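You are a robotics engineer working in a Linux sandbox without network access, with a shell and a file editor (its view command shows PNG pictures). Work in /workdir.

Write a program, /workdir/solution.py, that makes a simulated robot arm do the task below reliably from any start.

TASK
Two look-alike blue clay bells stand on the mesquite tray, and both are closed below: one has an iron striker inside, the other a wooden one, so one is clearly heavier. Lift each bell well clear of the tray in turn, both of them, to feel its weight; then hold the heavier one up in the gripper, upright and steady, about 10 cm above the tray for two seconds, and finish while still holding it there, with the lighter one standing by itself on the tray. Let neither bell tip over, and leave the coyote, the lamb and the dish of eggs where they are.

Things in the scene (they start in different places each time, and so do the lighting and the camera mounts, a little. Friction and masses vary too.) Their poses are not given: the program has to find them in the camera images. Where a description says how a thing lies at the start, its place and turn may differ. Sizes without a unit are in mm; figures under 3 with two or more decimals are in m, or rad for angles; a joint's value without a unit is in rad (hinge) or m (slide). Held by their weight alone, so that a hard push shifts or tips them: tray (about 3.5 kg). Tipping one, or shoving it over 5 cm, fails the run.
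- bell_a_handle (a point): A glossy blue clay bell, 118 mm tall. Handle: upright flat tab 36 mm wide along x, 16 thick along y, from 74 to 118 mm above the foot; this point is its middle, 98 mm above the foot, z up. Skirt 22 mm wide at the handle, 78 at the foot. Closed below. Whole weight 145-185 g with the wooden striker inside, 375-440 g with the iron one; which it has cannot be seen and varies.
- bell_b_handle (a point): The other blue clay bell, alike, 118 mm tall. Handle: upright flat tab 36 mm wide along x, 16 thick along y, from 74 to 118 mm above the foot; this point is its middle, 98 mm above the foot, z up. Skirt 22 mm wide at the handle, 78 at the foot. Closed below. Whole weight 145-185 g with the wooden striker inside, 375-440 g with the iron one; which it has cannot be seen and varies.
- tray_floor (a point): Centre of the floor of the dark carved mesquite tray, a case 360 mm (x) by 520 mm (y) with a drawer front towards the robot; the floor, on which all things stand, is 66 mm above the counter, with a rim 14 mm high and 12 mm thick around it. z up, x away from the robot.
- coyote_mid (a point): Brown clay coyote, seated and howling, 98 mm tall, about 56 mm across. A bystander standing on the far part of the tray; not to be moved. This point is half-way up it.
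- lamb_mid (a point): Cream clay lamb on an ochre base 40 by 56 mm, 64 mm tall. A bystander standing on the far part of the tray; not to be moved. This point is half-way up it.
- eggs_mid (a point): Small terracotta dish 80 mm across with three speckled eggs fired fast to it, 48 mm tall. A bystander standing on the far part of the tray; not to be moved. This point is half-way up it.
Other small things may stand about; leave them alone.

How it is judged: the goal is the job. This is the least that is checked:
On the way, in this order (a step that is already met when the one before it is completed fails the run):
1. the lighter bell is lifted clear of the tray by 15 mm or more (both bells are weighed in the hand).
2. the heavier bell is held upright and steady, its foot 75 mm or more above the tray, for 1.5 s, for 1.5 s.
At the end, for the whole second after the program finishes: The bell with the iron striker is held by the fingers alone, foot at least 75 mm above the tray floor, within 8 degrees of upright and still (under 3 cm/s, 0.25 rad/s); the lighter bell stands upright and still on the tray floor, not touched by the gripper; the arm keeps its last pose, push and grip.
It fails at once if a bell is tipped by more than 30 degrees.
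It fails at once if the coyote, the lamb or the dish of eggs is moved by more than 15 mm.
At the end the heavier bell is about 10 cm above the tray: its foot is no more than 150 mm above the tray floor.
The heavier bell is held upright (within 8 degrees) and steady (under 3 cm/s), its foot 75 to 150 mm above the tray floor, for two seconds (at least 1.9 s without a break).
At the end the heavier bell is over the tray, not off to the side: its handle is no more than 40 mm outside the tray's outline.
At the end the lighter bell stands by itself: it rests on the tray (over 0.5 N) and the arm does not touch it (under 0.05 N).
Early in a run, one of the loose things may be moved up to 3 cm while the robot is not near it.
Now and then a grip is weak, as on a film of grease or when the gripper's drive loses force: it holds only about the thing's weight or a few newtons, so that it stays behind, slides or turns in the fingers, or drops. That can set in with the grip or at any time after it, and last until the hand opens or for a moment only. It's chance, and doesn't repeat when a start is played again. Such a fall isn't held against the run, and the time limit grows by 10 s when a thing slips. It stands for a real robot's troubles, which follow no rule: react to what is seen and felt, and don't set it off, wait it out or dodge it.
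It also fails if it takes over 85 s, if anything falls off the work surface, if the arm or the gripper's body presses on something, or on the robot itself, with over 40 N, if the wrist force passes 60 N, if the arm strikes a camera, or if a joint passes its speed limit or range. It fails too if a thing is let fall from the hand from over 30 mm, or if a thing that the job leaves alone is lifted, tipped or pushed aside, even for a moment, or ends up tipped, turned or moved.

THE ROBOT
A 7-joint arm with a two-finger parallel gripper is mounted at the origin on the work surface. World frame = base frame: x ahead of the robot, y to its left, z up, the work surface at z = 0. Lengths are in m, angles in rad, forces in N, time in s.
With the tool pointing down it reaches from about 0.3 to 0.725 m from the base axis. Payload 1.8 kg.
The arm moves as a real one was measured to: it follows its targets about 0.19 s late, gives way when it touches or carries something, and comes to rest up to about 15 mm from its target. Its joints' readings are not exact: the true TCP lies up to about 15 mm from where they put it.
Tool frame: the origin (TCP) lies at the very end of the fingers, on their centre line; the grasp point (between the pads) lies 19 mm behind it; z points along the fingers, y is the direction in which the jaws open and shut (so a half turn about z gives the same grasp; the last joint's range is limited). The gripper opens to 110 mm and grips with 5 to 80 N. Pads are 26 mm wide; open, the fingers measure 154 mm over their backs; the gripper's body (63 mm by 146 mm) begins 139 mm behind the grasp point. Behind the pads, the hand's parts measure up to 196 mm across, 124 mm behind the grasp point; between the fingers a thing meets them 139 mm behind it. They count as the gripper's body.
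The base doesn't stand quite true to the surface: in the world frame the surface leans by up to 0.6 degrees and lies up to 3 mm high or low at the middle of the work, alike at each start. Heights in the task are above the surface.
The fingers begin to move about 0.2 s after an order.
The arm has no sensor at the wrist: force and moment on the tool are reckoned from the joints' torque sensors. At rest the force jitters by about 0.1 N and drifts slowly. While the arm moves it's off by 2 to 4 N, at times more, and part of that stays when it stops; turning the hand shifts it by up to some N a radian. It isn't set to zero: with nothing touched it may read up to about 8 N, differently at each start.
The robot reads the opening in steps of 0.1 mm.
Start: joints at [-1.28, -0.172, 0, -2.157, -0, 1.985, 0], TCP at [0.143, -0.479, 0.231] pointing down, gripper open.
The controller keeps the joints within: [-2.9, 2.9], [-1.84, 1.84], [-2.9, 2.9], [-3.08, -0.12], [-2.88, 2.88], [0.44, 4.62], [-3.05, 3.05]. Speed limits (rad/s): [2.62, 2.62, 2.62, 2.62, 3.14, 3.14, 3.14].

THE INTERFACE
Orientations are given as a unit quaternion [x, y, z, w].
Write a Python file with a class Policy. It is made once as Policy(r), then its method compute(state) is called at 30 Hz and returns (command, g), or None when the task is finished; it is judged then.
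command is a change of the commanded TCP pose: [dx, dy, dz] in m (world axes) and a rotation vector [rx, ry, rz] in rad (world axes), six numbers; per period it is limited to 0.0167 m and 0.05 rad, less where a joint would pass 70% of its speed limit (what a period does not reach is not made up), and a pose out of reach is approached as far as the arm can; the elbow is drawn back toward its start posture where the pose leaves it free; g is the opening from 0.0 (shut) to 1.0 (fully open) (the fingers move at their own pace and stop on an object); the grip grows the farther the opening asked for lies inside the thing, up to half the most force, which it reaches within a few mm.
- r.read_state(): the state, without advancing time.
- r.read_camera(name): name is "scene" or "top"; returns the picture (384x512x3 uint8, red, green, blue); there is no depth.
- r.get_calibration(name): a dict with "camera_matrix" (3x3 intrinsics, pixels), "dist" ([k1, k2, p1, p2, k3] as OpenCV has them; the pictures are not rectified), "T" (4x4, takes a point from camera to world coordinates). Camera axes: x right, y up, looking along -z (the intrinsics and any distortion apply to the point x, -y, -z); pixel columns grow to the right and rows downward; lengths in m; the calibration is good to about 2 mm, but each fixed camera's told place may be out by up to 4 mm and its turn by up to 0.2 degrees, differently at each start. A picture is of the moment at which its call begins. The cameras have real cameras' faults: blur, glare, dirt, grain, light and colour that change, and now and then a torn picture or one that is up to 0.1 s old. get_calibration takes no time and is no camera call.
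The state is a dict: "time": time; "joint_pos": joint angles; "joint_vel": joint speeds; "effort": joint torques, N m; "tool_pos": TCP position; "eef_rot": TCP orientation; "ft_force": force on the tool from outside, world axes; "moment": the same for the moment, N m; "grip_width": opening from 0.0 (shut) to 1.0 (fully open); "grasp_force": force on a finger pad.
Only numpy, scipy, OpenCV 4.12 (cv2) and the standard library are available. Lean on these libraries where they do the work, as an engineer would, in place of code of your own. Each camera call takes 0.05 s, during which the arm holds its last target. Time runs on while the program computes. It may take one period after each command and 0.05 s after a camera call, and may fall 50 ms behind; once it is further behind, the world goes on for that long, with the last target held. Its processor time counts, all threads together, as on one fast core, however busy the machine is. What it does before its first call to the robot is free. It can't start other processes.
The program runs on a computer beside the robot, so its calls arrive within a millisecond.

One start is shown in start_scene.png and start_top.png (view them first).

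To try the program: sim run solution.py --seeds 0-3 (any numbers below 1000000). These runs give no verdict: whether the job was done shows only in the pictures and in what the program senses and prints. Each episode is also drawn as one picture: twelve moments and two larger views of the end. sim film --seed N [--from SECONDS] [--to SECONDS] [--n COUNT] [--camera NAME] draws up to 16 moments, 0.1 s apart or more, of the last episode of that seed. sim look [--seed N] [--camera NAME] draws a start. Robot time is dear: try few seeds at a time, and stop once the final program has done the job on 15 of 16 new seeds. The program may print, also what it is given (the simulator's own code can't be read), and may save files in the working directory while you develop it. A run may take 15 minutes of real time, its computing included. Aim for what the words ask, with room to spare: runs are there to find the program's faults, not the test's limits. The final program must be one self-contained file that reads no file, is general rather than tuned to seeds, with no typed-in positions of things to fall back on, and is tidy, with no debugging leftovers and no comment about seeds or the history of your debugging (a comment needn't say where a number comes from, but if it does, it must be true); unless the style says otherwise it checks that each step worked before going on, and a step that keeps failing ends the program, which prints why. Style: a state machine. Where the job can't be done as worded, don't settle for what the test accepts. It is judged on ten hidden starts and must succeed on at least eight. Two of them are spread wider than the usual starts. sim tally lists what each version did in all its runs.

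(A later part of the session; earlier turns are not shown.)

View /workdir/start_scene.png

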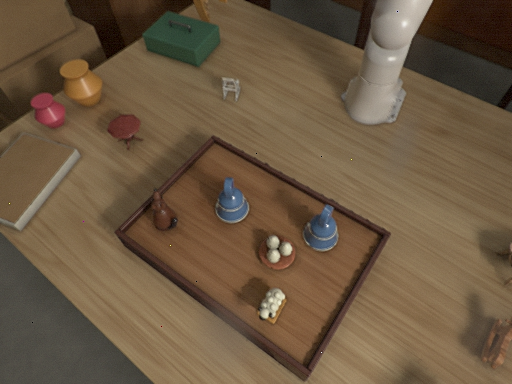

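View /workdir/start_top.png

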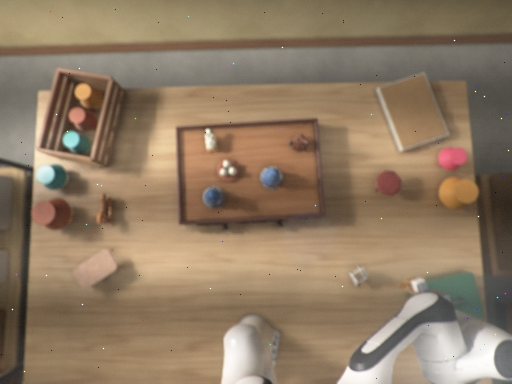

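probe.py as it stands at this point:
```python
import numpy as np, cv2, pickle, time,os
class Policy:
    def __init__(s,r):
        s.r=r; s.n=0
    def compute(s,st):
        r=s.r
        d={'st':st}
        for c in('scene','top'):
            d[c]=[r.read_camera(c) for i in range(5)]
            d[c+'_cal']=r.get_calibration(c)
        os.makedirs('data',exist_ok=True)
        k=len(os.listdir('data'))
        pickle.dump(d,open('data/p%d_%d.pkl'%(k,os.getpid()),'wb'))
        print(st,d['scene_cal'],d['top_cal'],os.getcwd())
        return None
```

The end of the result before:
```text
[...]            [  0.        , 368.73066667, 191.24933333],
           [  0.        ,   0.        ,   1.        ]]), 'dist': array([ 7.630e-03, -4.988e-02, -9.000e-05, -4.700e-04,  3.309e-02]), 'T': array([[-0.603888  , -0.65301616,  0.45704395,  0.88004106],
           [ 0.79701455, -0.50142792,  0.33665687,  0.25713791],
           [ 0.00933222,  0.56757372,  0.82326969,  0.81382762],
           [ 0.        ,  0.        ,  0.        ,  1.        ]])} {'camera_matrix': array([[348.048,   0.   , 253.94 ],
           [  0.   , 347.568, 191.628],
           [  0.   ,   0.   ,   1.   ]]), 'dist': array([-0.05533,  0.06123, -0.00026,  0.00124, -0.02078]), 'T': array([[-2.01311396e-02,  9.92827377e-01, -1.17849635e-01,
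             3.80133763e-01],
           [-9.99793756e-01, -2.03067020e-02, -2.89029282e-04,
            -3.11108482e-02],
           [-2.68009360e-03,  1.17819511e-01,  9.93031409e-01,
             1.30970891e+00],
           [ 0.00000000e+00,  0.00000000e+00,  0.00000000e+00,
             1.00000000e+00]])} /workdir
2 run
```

```bash
cd /workdir; sed -i 's/print(st,.*/print(k)/' probe.py; sim run probe.py --seeds 2-11 | grep -c ran; ls data pics
cat > v.py <<'E'
import pickle,glob,cv2,numpy as np
fs=sorted(glob.glob('data/p*.pkl'),key=lambda f:int(f.split('/p')[1].split('_')[0]))
D=[pickle.load(open(f,'rb')) for f in fs]
if __name__=='__main__':
  for c in('scene','top'):
    ims=[d[c][0][...,::-1] for d in D[:12]]
    cv2.imwrite(c+'_all.png',np.vstack([np.hstack(ims[i:i+3]) for i in range(0,12,3)]))
E
python v.py
```

View /workdir/scene_all.png

View /workdir/top_all.png

```text
10
data:
p0_885.pkl
p10_6080.pkl
p11_6225.pkl
p1_886.pkl
p2_1918.pkl
p3_1916.pkl
p4_1919.pkl
p5_1917.pkl
p6_4085.pkl
p7_4082.pkl
p8_4088.pkl
p9_4091.pkl

pics:
```

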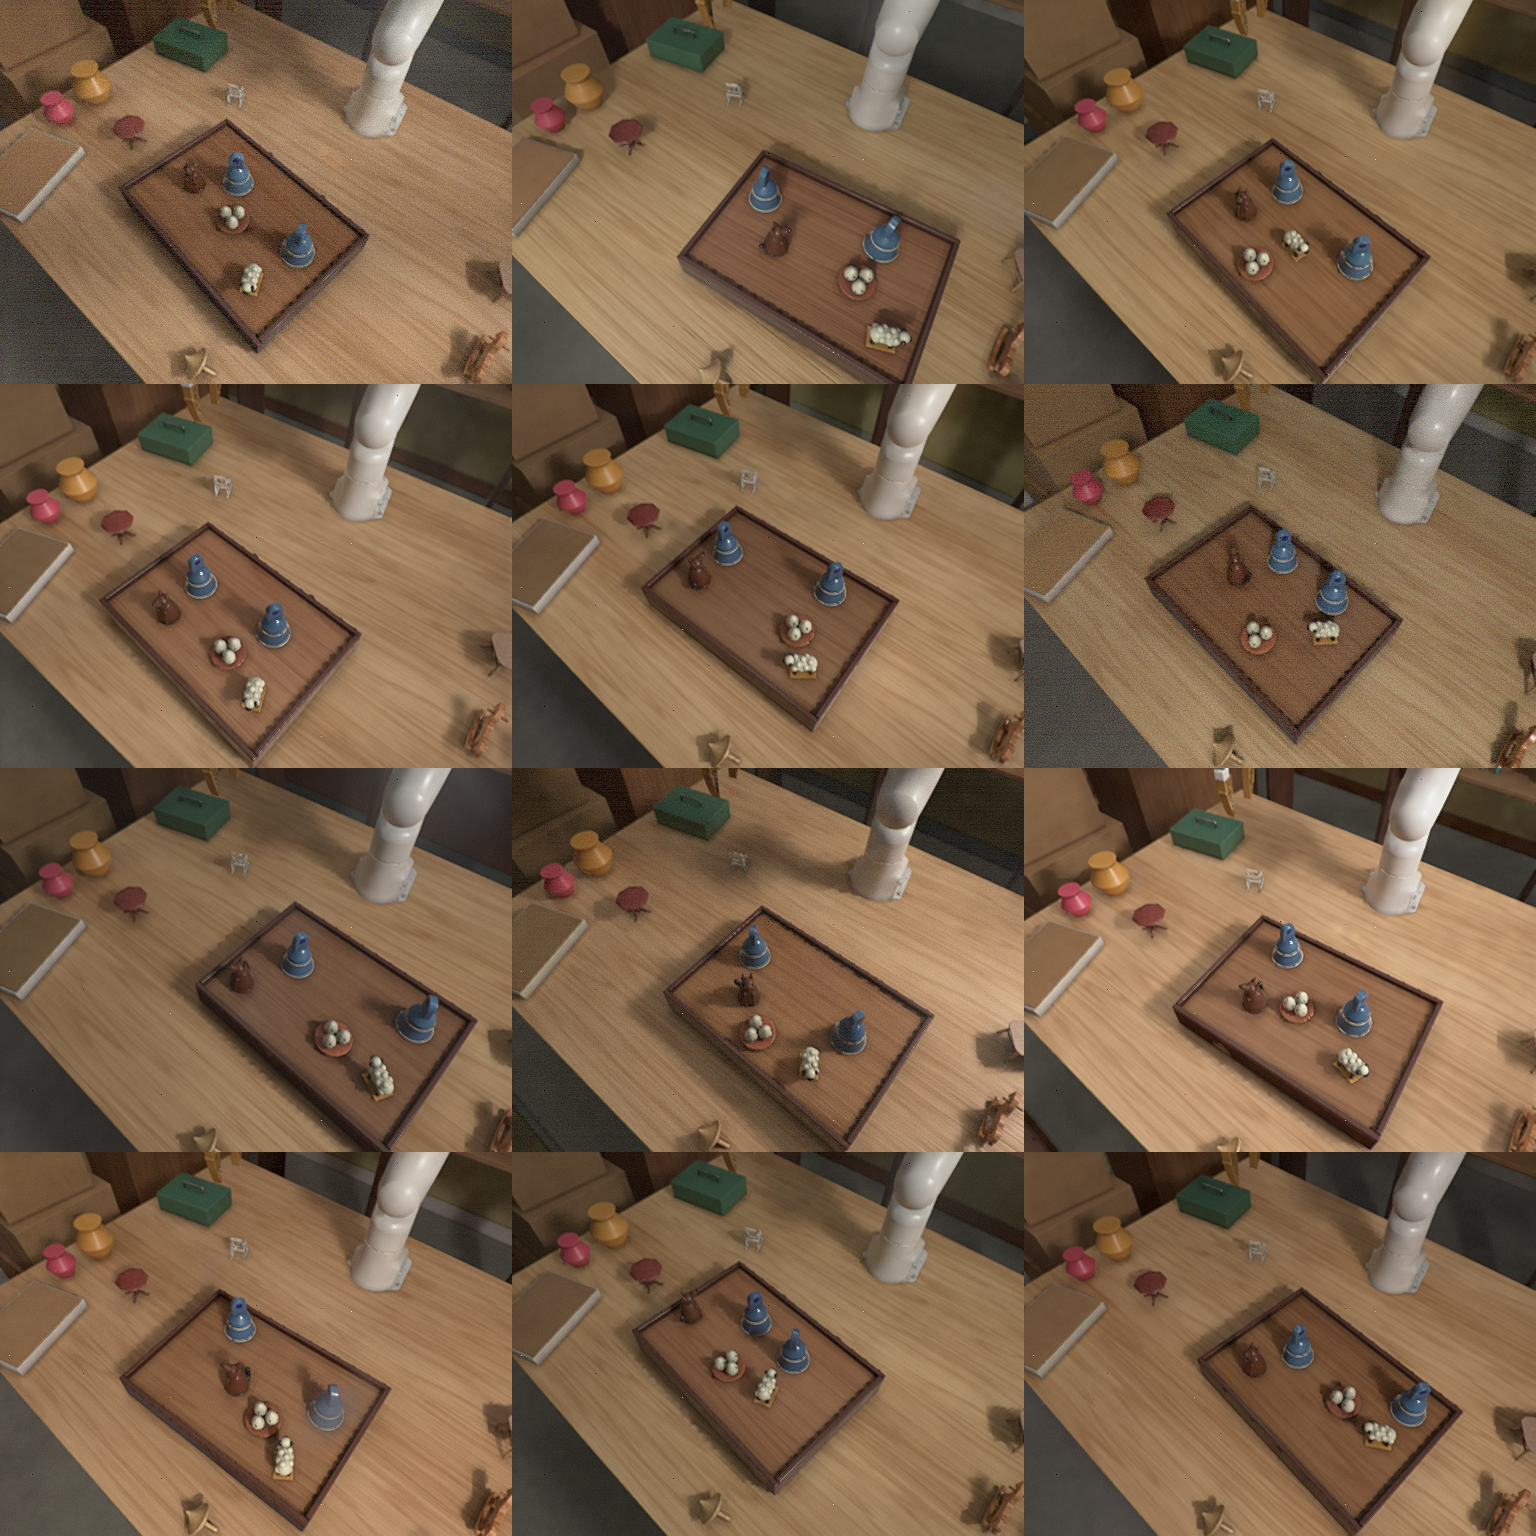

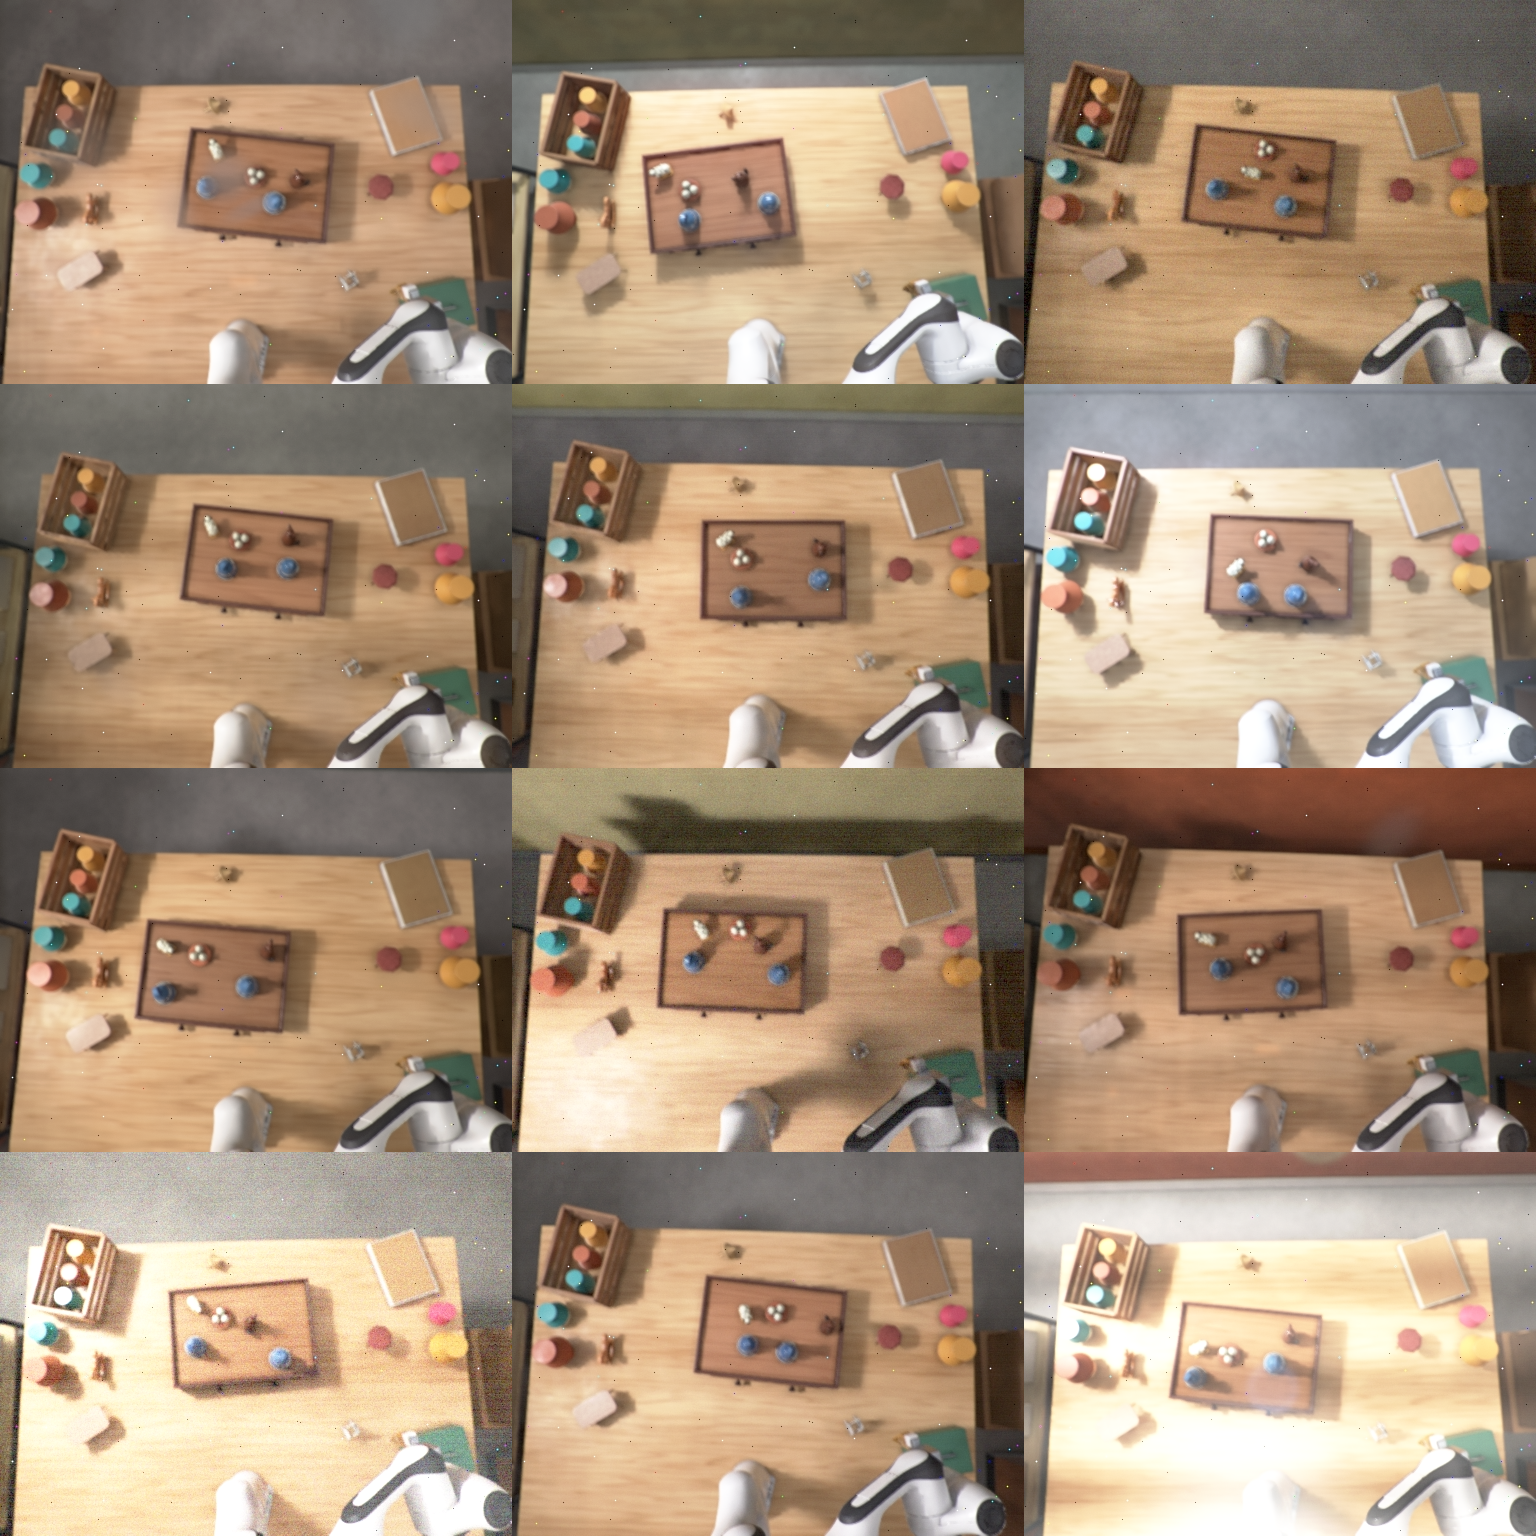

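```bash
cd /workdir; cat > v2.py <<'E'
from v import *
def blobs(im):
    f=cv2.GaussianBlur(im.astype(np.float32),(0,0),1)
    b=(f[...,2]-f[...,0])/(f.sum(2)+30)
    b2=(f[...,2]-f[...,1])/(f.sum(2)+30)
    m=((b>0.05)&(b2>0.025)).astype(np.uint8)
    n,l,s,c=cv2.connectedComponentsWithStats(m)
    o=[i for i in range(1,n) if 80<s[i,4]<2000 and 120<c[i,0]<470 and 130<c[i,1]<300]
    return [c[i] for i in sorted(o,key=lambda i:-s[i,4])[:2]]
for cam,R,Z in(('scene',32,4),('top',16,8)):
  t=[]
  for d in D[:12]:
    im=np.median(d[cam],0).astype(np.uint8)
    for c in blobs(im):
        t.append(cv2.resize(cv2.getRectSubPix(im,(2*R,2*R),(round(c[0])+.5,round(c[1])+.5)),None,fx=Z,fy=Z,interpolation=cv2.INTER_CUBIC)[...,::-1])
  print(len(t))
  while len(t)<24:t.append(t[0]*0)
  cv2.imwrite(cam+'_z.png',np.vstack([np.hstack(t[i:i+6]) for i in range(0,24,6)]))
E
python v2.py
```

View /workdir/scene_z.png

View /workdir/top_z.png

```text
24
23
```

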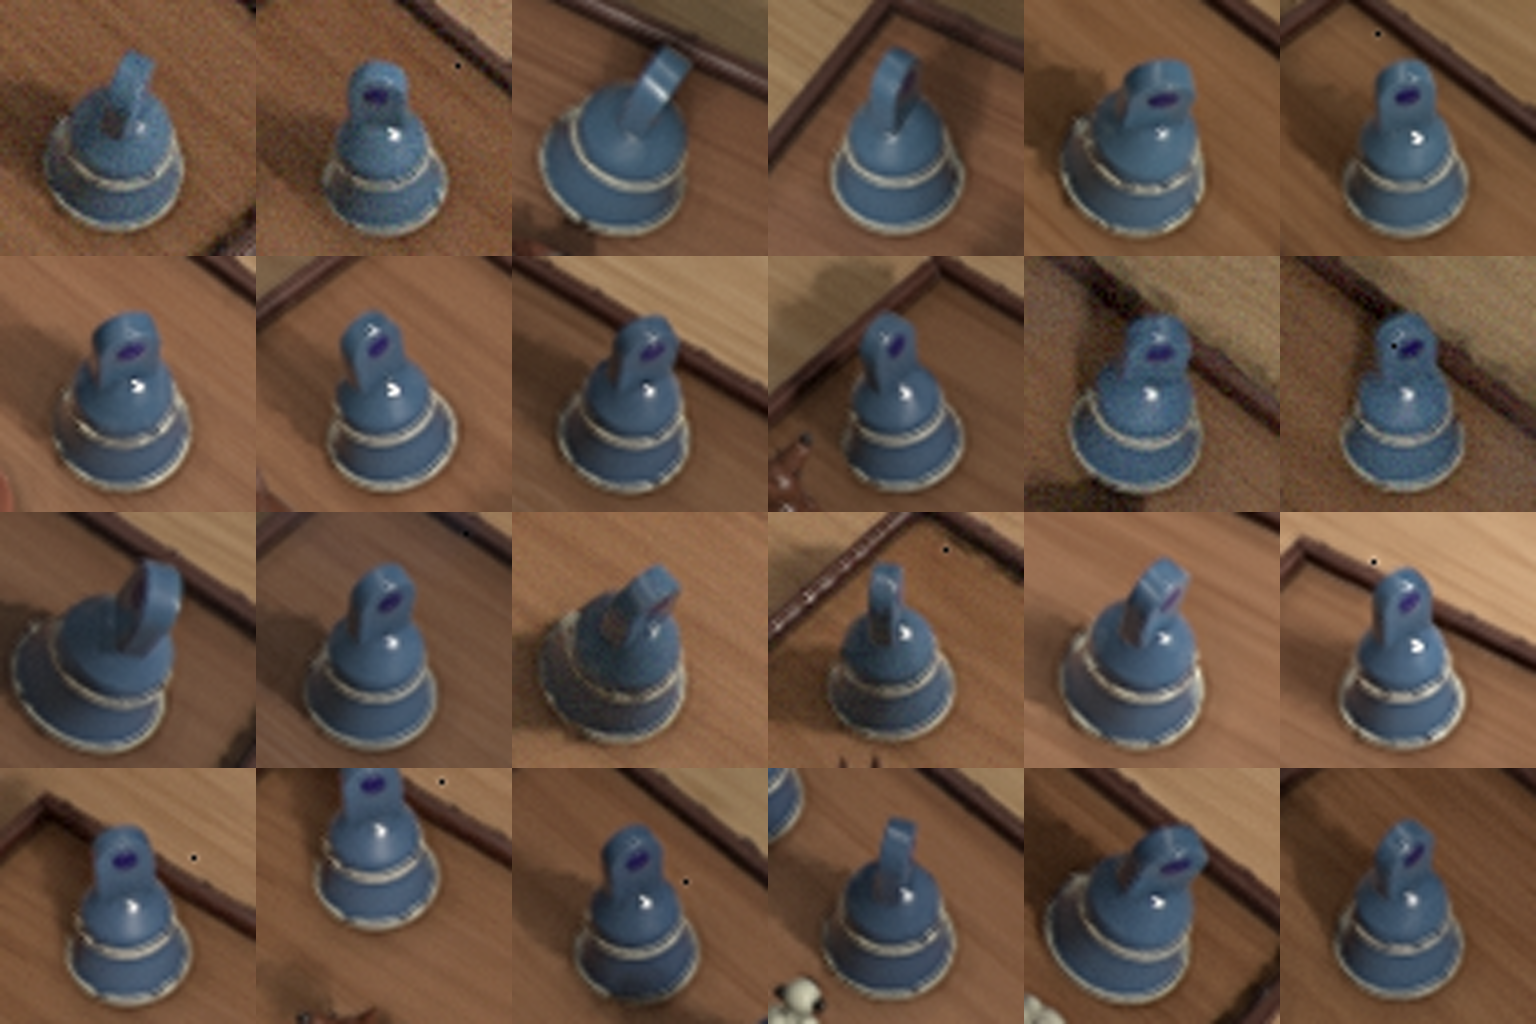

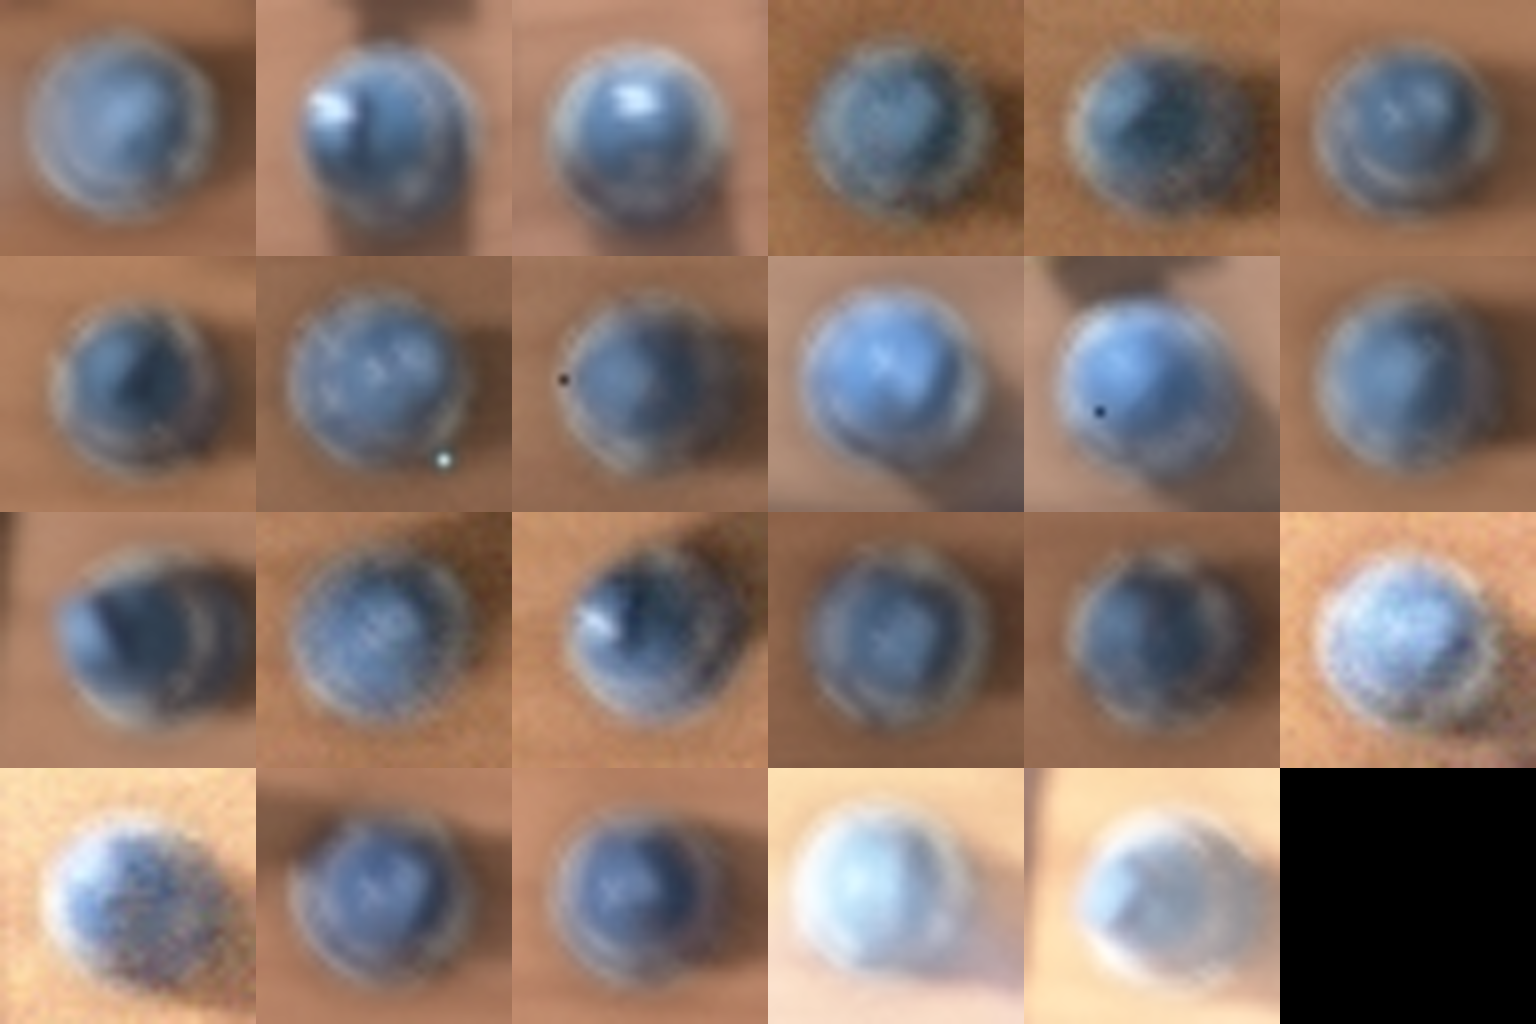

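```bash
cd /workdir; cat > probe2.py <<'E'
import numpy as np, cv2, pickle, os
from scipy.spatial.transform import Rotation as Rot
def down(yaw): return Rot.from_euler('z',yaw)*Rot.from_quat([1,0,0,0])
class Policy:
    def __init__(s,r):
        s.r=r; s.gen=s.main(); s.log=[]; s.shots=[]; s.g=1.; s.p=None; s.tag=''
    def compute(s,st):
        s.st=st
        if s.p is None: s.p=st['tool_pos'].copy(); s.R=Rot.from_quat(st['eef_rot'])
        s.log.append(dict(st,cmd=s.p.copy(),tag=s.tag))
        try: c=next(s.gen)
        except StopIteration:
            pickle.dump(dict(log=s.log,shots=s.shots,cal={c:s.r.get_calibration(c) for c in('scene','top')}),open('data/q_%d.pkl'%os.getpid(),'wb')); print(os.getpid()); return None
        return c,s.g
    def move(s,p,R,T):
        p0,R0=s.p.copy(),s.R; rv=(R*R0.inv()).as_rotvec(); n=int(T*30)
        for i in range(1,n+1):
            u=i/n; u=u**3*(10-15*u+6*u*u)
            pn=p0+(np.array(p)-p0)*u; Rn=Rot.from_rotvec(rv*u)*R0
            c=np.r_[pn-s.p,(Rn*s.R.inv()).as_rotvec()]; s.p,s.R=pn,Rn
            yield c
    def wait(s,T):
        for i in range(int(T*30)): yield np.zeros(6)
    def shot(s):
        s.shots.append(dict(st=s.st,cmd=s.p.copy(),**{c:np.median([s.r.read_camera(c) for i in range(3)],0).astype(np.uint8) for c in('scene','top')}))
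    def main(s):
        s.shot()
        yield from s.move([.35,-.3,.3],down(-.7),1.6)
        for p,y,g in(([.47,-.15,.24],0,1),([.47,-.15,.24],0,.45),([.47,-.15,.24],0,0),([.47,.12,.24],.7,.45),([.47,.12,.24],-.9,.45)):
            s.g=g
            yield from s.move(p,down(y),1.8); yield from s.wait(1); s.shot()
        for k in range(2):
          for z in(.29,.24):
            s.tag='z%d%.2f'%(k,z)
            yield from s.move([.47,.12,z],s.R,1.); yield from s.wait(1.5)
E
sim run probe2.py --seeds 0-1; cat > v3.py <<'E'
import pickle,glob,cv2,numpy as np,sys
np.set_printoptions(precision=4,suppress=True,linewidth=160)
from scipy.spatial.transform import Rotation as Rot
for j,f in enumerate(sorted(glob.glob('data/q_*'))):
    d=pickle.load(open(f,'rb'))
    for s in d['shots']: print(s['st']['tool_pos']-s['cmd'],s['st']['ft_force'],s['st']['grip_width'],Rot.from_quat(s['st']['eef_rot']).as_matrix()[:,2],s['st']['joint_pos'])
    for l in d['log'][-300::5]: print(l['tag'],round(l['time'],2),l['tool_pos']-l['cmd'],l['ft_force'],l['moment'])
    if j==0:
      for c in('scene','top'):
        ims=[s[c][...,::-1] for s in d['shots']]
        cv2.imwrite(c+'_all.png',np.vstack([np.hstack(ims[i:i+3]) for i in range(0,6,3)]))
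E
python v3.py; python -c "import matplotlib"
```

View /workdir/scene_all.png

View /workdir/top_all.png

```text
seed 0: ran (28.7 s)
  peaks (forces smoothed over 0.04 s; joint_speed as a share of its limit): {'wrist_N': 1.44, 'joint_speed': 0.47}
  printed:
    7518
seed 1: ran (28.7 s)
  peaks (forces smoothed over 0.04 s; joint_speed as a share of its limit): {'wrist_N': 1.44, 'joint_speed': 0.47}
  printed:
    7517
seed 0 drawn, picture: /workdir/pics/film_14_0.png
seed 1 drawn, picture: /workdir/pics/film_14_1.png
2 run
[0. 0. 0.] [-0.1929 -3.6377 -1.0194] 1.0004524886877828 [ 0.0004 -0.0014 -1.    ] [-1.28   -0.1724  0.0002 -2.1562  0.      1.9852 -0.    ]
[-0.0058  0.0032 -0.0009] [ 0.2337  3.7348 -3.2432] 1.0004524886877828 [-0.0089  0.0034 -1.    ] [-0.5045 -0.2105  0.1846 -2.1707  0.0417  1.9539 -0.3287]
[-0.0047  0.0069 -0.0009] [ 0.238   3.3182 -0.5765] 0.44932126696832575 [-0.0039  0.0203 -0.9998] [-0.3919 -0.2072  0.0765 -2.1707  0.0364  1.9538 -0.3286]
[-0.0048  0.0069 -0.001 ] [ 0.521   3.1414 -0.0012] 0.004072398190045249 [-0.0039  0.0214 -0.9998] [-0.3511 -0.2066  0.0377 -2.1707  0.029   1.9539 -0.3287]
[-0.0063 -0.0045 -0.0018] [ 0.5922  5.7299 -1.5156] 0.44932126696832575 [-0.0068 -0.0129 -0.9999] [ 0.0779 -0.2366  0.1608 -2.2006  0.0287  1.9571 -0.4667]
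[-0.0063 -0.005  -0.0021] [ 0.2923 -1.4266 -0.362 ] 0.45067873303167416 [-0.0087 -0.008  -0.9999] [ 0.0969 -0.2352  0.139  -2.2006  0.0287  1.9571  1.0598]
z00.29 17.43 [-0.0064 -0.0045 -0.0022] [ 0.4184 -1.1706 -0.1975] [ 0.006  -0.0896 -0.005 ]
z00.29 17.6 [-0.0064 -0.0045 -0.005 ] [ 0.6359 -1.0936 -0.1596] [-0.0095 -0.1071  0.0124]
z00.29 17.77 [-0.0057 -0.0039 -0.0142] [ 0.1129 -0.1888 -0.8831] [ 0.0362 -0.0391  0.0226]
z00.29 17.93 [-0.0014 -0.0023 -0.0228] [ 0.3558 -0.0097 -1.3011] [ 0.0672 -0.0705  0.0073]
z00.29 18.1 [ 0.0008 -0.0012 -0.024 ] [ 2.1053 -1.2434 -2.3205] [ 0.1435 -0.0392  0.1137]
z00.29 18.27 [ 0.0025 -0.0003 -0.017 ] [ 2.2893 -2.3827 -1.5717] [ 0.0725 -0.0536  0.0836]
z00.29 18.43 [ 0.0034  0.0003 -0.0087] [ 0.8111 -1.3929 -1.3393] [ 0.095  -0.031   0.0186]
z00.29 18.6 [ 0.0034  0.0006 -0.0065] [ 0.8927 -1.5257 -1.8907] [ 0.0973 -0.017   0.0134]
z00.29 18.77 [ 0.003   0.0009 -0.0065] [ 1.5918 -1.7343 -1.9605] [ 0.0855 -0.0356  0.0439]
z00.29 18.93 [ 0.0029  0.0012 -0.0065] [ 1.5857 -2.4306 -1.5779] [ 0.0353 -0.0446  0.0402]
z00.29 19.1 [ 0.0028  0.0014 -0.0065] [ 1.7936 -2.6989 -1.8016] [ 0.0339 -0.0464  0.0344]
z00.29 19.27 [ 0.0027  0.0017 -0.0064] [ 1.7572 -2.986  -1.5843] [ 0.0168 -0.0539  0.0331]
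z00.29 19.43 [ 0.0027  0.0019 -0.0064] [ 2.1533 -3.0072 -1.8135] [ 0.0142 -0.0655  0.0593]
z00.29 19.6 [ 0.0026  0.0021 -0.0064] [ 2.1663 -3.259  -1.6577] [ 0.0082 -0.0574  0.0494]
z00.29 19.77 [ 0.0026  0.0023 -0.0063] [ 1.7364 -3.4246 -2.0275] [ 0.0193 -0.042   0.0186]
z00.24 19.93 [ 0.0025  0.0025 -0.0063] [ 1.809  -3.6523 -1.778 ] [ 0.0111 -0.0422  0.0097]
z00.24 20.1 [ 0.0025  0.0027 -0.0034] [ 1.6741 -3.6712 -2.1464] [ 0.0099 -0.0405 -0.0127]
z00.24 20.27 [0.0024 0.0028 0.0068] [ 1.728  -3.6941 -1.9734] [ 0.0288 -0.049  -0.0021]
z00.24 20.43 [-0.0003  0.0022  0.018 ] [ 2.9495 -2.0092 -1.6583] [ 0.0694 -0.0718  0.1623]
z00.24 20.6 [-0.0027  0.0016  0.0192] [ 2.1973 -2.8566  0.981 ] [-0.1758 -0.1824  0.0763]
z00.24 20.77 [-0.0032  0.0016  0.0107] [ 0.7089 -2.6405  0.3615] [-0.1632 -0.1627 -0.0288]
z00.24 20.93 [-0.0038  0.0016  0.0016] [ 1.8613 -1.3531 -1.5005] [ 0.0027 -0.1427  0.0859]
z00.24 21.1 [-0.004   0.0017 -0.0004] [ 2.4287 -1.7829 -0.5337] [-0.0274 -0.1496  0.1258]
z00.24 21.27 [-0.0037  0.0019 -0.0003] [ 2.7647 -1.7849 -1.1214] [-0.0017 -0.1589  0.1384]
z00.24 21.43 [-0.0037  0.002  -0.0003] [ 2.5063 -1.7857 -0.8926] [-0.0113 -0.1584  0.1365]
z00.24 21.6 [-0.0037  0.0021 -0.0003] [ 2.6777 -1.7789 -0.9488] [-0.0138 -0.1652  0.1594]
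z00.24 21.77 [-0.0037  0.0022 -0.0002] [ 2.6627 -1.7614 -0.7766] [-0.0238 -0.1639  0.1507]
z00.24 21.93 [-0.0038  0.0023 -0.0002] [ 2.4374 -1.7483 -0.7851] [-0.0252 -0.1582  0.1369]
z00.24 22.1 [-0.0038  0.0023 -0.0002] [ 2.5367 -1.7591 -0.8612] [-0.0119 -0.1473  0.1307]
z00.24 22.27 [-0.0038  0.0024 -0.0002] [ 2.66   -1.9582 -0.943 ] [-0.0202 -0.1527  0.1251]
z10.29 22.43 [-0.0038  0.0025 -0.0002] [ 2.5087 -1.9035 -0.8577] [-0.0279 -0.164   0.1213]
z10.29 22.6 [-0.0038  0.0025 -0.0031] [ 2.4344 -1.774  -0.7239] [-0.0277 -0.1712  0.1215]
z10.29 22.77 [-0.0038  0.0026 -0.0133] [ 2.6678 -1.8562 -0.8194] [-0.029  -0.1594  0.1419]
z10.29 22.93 [-0.0013  0.0033 -0.0248] [ 2.7387 -0.2516 -1.6256] [ 0.0296 -0.171   0.1949]
z10.29 23.1 [ 0.0015  0.0043 -0.0262] [ 1.6282  0.4188 -1.5301] [ 0.0517 -0.1044  0.1313]
z10.29 23.27 [ 0.002   0.0045 -0.0175] [ 3.1715 -1.0429 -2.0307] [ 0.1162 -0.0801  0.2016]
z10.29 23.43 [ 0.0023  0.0045 -0.0082] [ 3.0988 -0.817  -1.8262] [ 0.112  -0.0695  0.2087]
z10.29 23.6 [ 0.0023  0.0044 -0.0062] [ 2.5206 -0.186  -2.109 ] [ 0.106  -0.0613  0.1813]
z10.29 23.77 [ 0.002   0.0042 -0.0062] [ 2.8158 -0.3074 -2.1113] [ 0.0958 -0.0724  0.1984]
z10.29 23.93 [ 0.002   0.0043 -0.0062] [ 2.9384 -0.3717 -2.1308] [ 0.0912 -0.0775  0.2142]
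z10.29 24.1 [ 0.002   0.0043 -0.0062] [ 2.8393 -0.4569 -2.0658] [ 0.1063 -0.0799  0.2011]
z10.29 24.27 [ 0.002   0.0042 -0.0062] [ 2.7975 -0.3699 -2.1153] [ 0.0973 -0.0759  0.2078]
z10.29 24.43 [ 0.002   0.0042 -0.0062] [ 2.811  -0.2821 -2.1539] [ 0.1098 -0.0835  0.202 ]
z10.29 24.6 [ 0.002   0.0042 -0.0062] [ 2.8377 -0.2901 -2.1816] [ 0.1136 -0.0681  0.2165]
z10.29 24.77 [ 0.002   0.0042 -0.0062] [ 2.9013 -0.3174 -2.092 ] [ 0.1103 -0.0817  0.2118]
z10.24 24.93 [ 0.002   0.0042 -0.0062] [ 2.8354 -0.2551 -2.141 ] [ 0.1101 -0.0831  0.2073]
z10.24 25.1 [ 0.002   0.0042 -0.0033] [ 2.945  -0.3016 -2.1524] [ 0.099  -0.0768  0.2219]
z10.24 25.27 [0.002  0.0042 0.0068] [ 3.0069 -0.1869 -1.6749] [ 0.1049 -0.1002  0.2103]
z10.24 25.43 [-0.0007  0.0034  0.018 ] [ 2.8395 -0.5978  0.2534] [-0.0159 -0.1228  0.1976]
z10.24 25.6 [-0.003   0.0025  0.0192] [ 2.6597 -0.6224 -0.0881] [-0.0228 -0.1536  0.1851]
z10.24 25.77 [-0.0034  0.0024  0.0107] [ 2.9564 -0.4518 -0.4983] [-0.0413 -0.2027  0.2007]
z10.24 25.93 [-0.004   0.0023  0.0016] [ 2.464   0.1514 -1.3363] [ 0.0365 -0.1709  0.1906]
z10.24 26.1 [-0.0042  0.0023 -0.0004] [ 3.0779 -1.5581 -0.915 ] [ 0.0005 -0.1761  0.1971]
z10.24 26.27 [-0.0039  0.0024 -0.0003] [ 2.7542 -1.2397 -1.1528] [ 0.0259 -0.1607  0.1636]
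z10.24 26.43 [-0.0038  0.0024 -0.0003] [ 2.7914 -1.3997 -1.3421] [ 0.0315 -0.1576  0.1618]
z10.24 26.6 [-0.0038  0.0025 -0.0003] [ 2.783  -1.3225 -1.3061] [ 0.0246 -0.1512  0.1597]
z10.24 26.77 [-0.0038  0.0025 -0.0003] [ 2.7672 -1.4379 -1.2097] [ 0.0218 -0.1584  0.154 ]
z10.24 26.93 [-0.0038  0.0025 -0.0003] [ 2.8061 -1.4758 -1.265 ] [ 0.027  -0.1569  0.1616]
z10.24 27.1 [-0.0038  0.0025 -0.0003] [ 2.8245 -1.4603 -1.3498] [ 0.0302 -0.1672  0.1581]
z10.24 27.27 [-0.0038  0.0025 -0.0003] [ 2.7974 -1.4566 -1.3779] [ 0.0214 -0.1475  0.1666]
[0. 0. 0.] [ 2.2429  2.3474 -3.8067] 1.0004524886877828 [ 0.0004 -0.0014 -1.    ] [-1.28   -0.1724  0.0002 -2.1562 -0.      1.9852  0.    ]
[-0.0058  0.0032 -0.0009] [-7.846  -1.8295 -5.1401] 1.0004524886877828 [-0.0089  0.0034 -1.    ] [-0.5045 -0.2105  0.1846 -2.1708  0.0417  1.9539 -0.3287]
[-0.0047  0.0069 -0.0009] [-6.8659 -1.3239 -5.7372] 0.44932126696832575 [-0.0039  0.0203 -0.9998] [-0.3919 -0.2072  0.0765 -2.1708  0.0364  1.9539 -0.3287]
[-0.0048  0.0069 -0.001 ] [-6.8903 -1.8066 -4.8348] 0.004072398190045249 [-0.0039  0.0214 -0.9998] [-0.3511 -0.2066  0.0377 -2.1707  0.029   1.9539 -0.3287]
[-0.0063 -0.0045 -0.0018] [-7.8474 -7.4812 -4.0654] 0.44932126696832575 [-0.0068 -0.0129 -0.9999] [ 0.0779 -0.2366  0.1608 -2.2006  0.0287  1.9571 -0.4668]
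[-0.0063 -0.005  -0.0021] [-1.7481  3.0179 -4.4643] 0.45067873303167416 [-0.0087 -0.008  -0.9999] [ 0.0968 -0.2352  0.139  -2.2006  0.0287  1.9571  1.0598]
z00.29 17.43 [-0.0064 -0.0045 -0.0022] [-1.9164  2.3034 -4.707 ] [0.2997 0.4309 0.1428]
z00.29 17.6 [-0.0064 -0.0045 -0.005 ] [-2.1972  2.1448 -5.2338] [0.275  0.4917 0.1377]
z00.29 17.77 [-0.0057 -0.0039 -0.0142] [-3.3272  2.8422 -5.8838] [0.3831 0.6817 0.1963]
z00.29 17.93 [-0.0014 -0.0023 -0.0228] [-1.675   2.7759 -5.6845] [0.3466 0.4223 0.1624]
z00.29 18.1 [ 0.0008 -0.0012 -0.024 ] [-1.6475  2.6449 -4.4909] [0.358  0.4039 0.1473]
z00.29 18.27 [ 0.0025 -0.0003 -0.017 ] [-2.3939  1.9808 -5.8533] [0.1687 0.6011 0.1417]
z00.29 18.43 [ 0.0034  0.0003 -0.0087] [-2.1405  0.7601 -4.0986] [0.0008 0.4886 0.089 ]
z00.29 18.6 [ 0.0034  0.0006 -0.0065] [-1.464   1.2046 -4.0256] [0.084  0.3487 0.0919]
z00.29 18.77 [ 0.003   0.0009 -0.0065] [-1.8124  1.6385 -4.6181] [0.1422 0.4316 0.1145]
z00.29 18.93 [ 0.0029  0.0012 -0.0065] [-1.269   1.1681 -4.5877] [0.0595 0.3448 0.0873]
z00.29 19.1 [ 0.0028  0.0014 -0.0065] [-0.9874  1.0414 -4.4726] [0.0371 0.3074 0.061 ]
z00.29 19.27 [ 0.0027  0.0017 -0.0064] [-1.0736  1.3764 -4.6472] [0.0916 0.3115 0.0837]
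z00.29 19.43 [ 0.0027  0.0019 -0.0064] [-1.3288  1.2987 -4.8245] [0.0583 0.3782 0.0887]
z00.29 19.6 [ 0.0026  0.0021 -0.0064] [-0.8475  1.6605 -4.632 ] [0.1415 0.2839 0.0952]
z00.29 19.77 [ 0.0026  0.0023 -0.0063] [-0.8914  1.7278 -4.2987] [0.1508 0.2867 0.0934]
z00.24 19.93 [ 0.0025  0.0025 -0.0063] [-1.0188  1.775  -4.3331] [0.1429 0.2856 0.1011]
z00.24 20.1 [ 0.0024  0.0027 -0.0034] [-1.0221  2.0004 -4.0189] [0.203  0.2719 0.1073]
z00.24 20.27 [0.0024 0.0028 0.0068] [-0.86    1.9998 -4.0767] [0.1893 0.26   0.1024]
z00.24 20.43 [-0.0003  0.0022  0.018 ] [ 0.288   1.5751 -3.3993] [0.1427 0.0457 0.0455]
z00.24 20.6 [-0.0027  0.0016  0.0192] [-0.7819  3.1856 -2.8966] [0.4453 0.1792 0.1544]
z00.24 20.77 [-0.0032  0.0016  0.0107] [-2.0311  3.5092 -2.7727] [0.5147 0.3166 0.1926]
z00.24 20.93 [-0.0038  0.0016  0.0016] [-3.1443  2.7483 -5.2611] [0.3417 0.5962 0.1972]
z00.24 21.1 [-0.004   0.0017 -0.0004] [-2.66    2.9286 -3.4502] [0.3787 0.4613 0.1816]
z00.24 21.27 [-0.0037  0.0019 -0.0003] [-2.6216  2.9308 -3.1971] [0.3813 0.4573 0.1802]
z00.24 21.43 [-0.0037  0.002  -0.0003] [-2.651   3.1486 -3.3158] [0.4366 0.459  0.2001]
z00.24 21.6 [-0.0037  0.0021 -0.0003] [-2.5071  3.1011 -3.4139] [0.4244 0.4632 0.1893]
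z00.24 21.77 [-0.0038  0.0022 -0.0003] [-2.4066  3.4168 -3.5168] [0.455  0.4383 0.1876]
z00.24 21.93 [-0.0038  0.0023 -0.0002] [-2.4525  3.2882 -3.3804] [0.4491 0.4258 0.192 ]
z00.24 22.1 [-0.0038  0.0023 -0.0002] [-2.5922  3.3284 -3.3764] [0.4531 0.4546 0.192 ]
z00.24 22.27 [-0.0038  0.0024 -0.0002] [-2.6072  3.4228 -3.5824] [0.4557 0.472  0.2048]
z10.29 22.43 [-0.0038  0.0025 -0.0002] [-2.397  3.562 -3.531] [0.4732 0.4342 0.205 ]
z10.29 22.6 [-0.0038  0.0025 -0.0031] [-2.489   3.5198 -3.5799] [0.4826 0.4359 0.1982]
z10.29 22.77 [-0.0038  0.0026 -0.0133] [-2.4078  3.4682 -3.6964] [0.4744 0.4256 0.2045]
z10.29 22.93 [-0.0013  0.0034 -0.0248] [-2.8789  3.5081 -5.7554] [0.4107 0.5687 0.2041]
z10.29 23.1 [ 0.0015  0.0043 -0.0262] [-1.7861  1.2828 -4.8783] [0.0353 0.3888 0.0995]
z10.29 23.27 [ 0.002   0.0045 -0.0175] [-3.4352  3.4125 -5.4051] [0.3865 0.7583 0.2423]
z10.29 23.43 [ 0.0023  0.0045 -0.0082] [-2.4274  3.1077 -4.4443] [0.3447 0.555  0.1911]
z10.29 23.6 [ 0.0023  0.0044 -0.0062] [-1.7745  2.8622 -5.2395] [0.2843 0.453  0.1757]
z10.29 23.77 [ 0.0021  0.0042 -0.0062] [-2.2359  2.4902 -5.0285] [0.2434 0.5145 0.1612]
z10.29 23.93 [ 0.002   0.0042 -0.0063] [-2.1381  2.5956 -5.0653] [0.264  0.5152 0.1612]
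z10.29 24.1 [ 0.002   0.0042 -0.0063] [-2.1256  2.4481 -5.149 ] [0.2398 0.5065 0.1547]
z10.29 24.27 [ 0.002   0.0042 -0.0063] [-2.1254  2.4966 -5.1082] [0.2354 0.4976 0.1684]
z10.29 24.43 [ 0.002   0.0042 -0.0062] [-1.9736  2.4008 -5.1107] [0.2236 0.4854 0.1623]
z10.29 24.6 [ 0.002   0.0042 -0.0062] [-2.0475  2.5146 -5.096 ] [0.2501 0.5009 0.168 ]
z10.29 24.77 [ 0.002   0.0042 -0.0062] [-2.1662  2.4711 -5.101 ] [0.2435 0.5142 0.1632]
z10.24 24.93 [ 0.002   0.0042 -0.0062] [-2.1743  2.5854 -5.0467] [0.2467 0.5162 0.1601]
z10.24 25.1 [ 0.002   0.0042 -0.0033] [-2.2183  2.4235 -5.1452] [0.2531 0.5195 0.1561]
z10.24 25.27 [0.002  0.0042 0.0068] [-2.0946  2.4255 -5.0293] [0.2367 0.5072 0.1636]
z10.24 25.43 [-0.0007  0.0033  0.018 ] [-1.1305  3.0682 -2.5347] [0.398  0.2411 0.1588]
z10.24 25.6 [-0.003   0.0025  0.0191] [-1.2553  2.0877 -2.754 ] [0.2758 0.2283 0.125 ]
z10.24 25.77 [-0.0034  0.0024  0.0107] [-2.3705  2.7756 -1.5381] [0.4131 0.342  0.1692]
z10.24 25.93 [-0.004   0.0023  0.0016] [-2.059   2.4298 -2.9932] [0.3341 0.3305 0.1456]
z10.24 26.1 [-0.0042  0.0023 -0.0004] [-1.693   2.5022 -1.0863] [0.371  0.2076 0.1439]
z10.24 26.27 [-0.0039  0.0024 -0.0003] [-1.9172  2.0974 -1.8904] [0.2916 0.2872 0.1294]
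z10.24 26.43 [-0.0038  0.0024 -0.0003] [-2.0686  2.0848 -2.0088] [0.2752 0.3117 0.1269]
z10.24 26.6 [-0.0038  0.0025 -0.0003] [-2.18    1.9175 -2.0835] [0.2551 0.3279 0.1328]
z10.24 26.77 [-0.0038  0.0025 -0.0003] [-2.0652  1.8777 -2.1359] [0.2537 0.3222 0.1317]
z10.24 26.93 [-0.0038  0.0025 -0.0003] [-2.0463  1.9377 -2.1344] [0.2336 0.3343 0.1239]
z10.24 27.1 [-0.0038  0.0025 -0.0003] [-2.1153  1.8771 -2.1414] [0.2355 0.3287 0.1268]
z10.24 27.27 [-0.0038  0.0025 -0.0003] [-2.1028  1.9499 -2.1006] [0.2334 0.3194 0.1239]
Traceback (most recent call last):
  File "<string>", line 1, in <module>
    import matplotlib
ModuleNotFoundError: No module named 'matplotlib'
```

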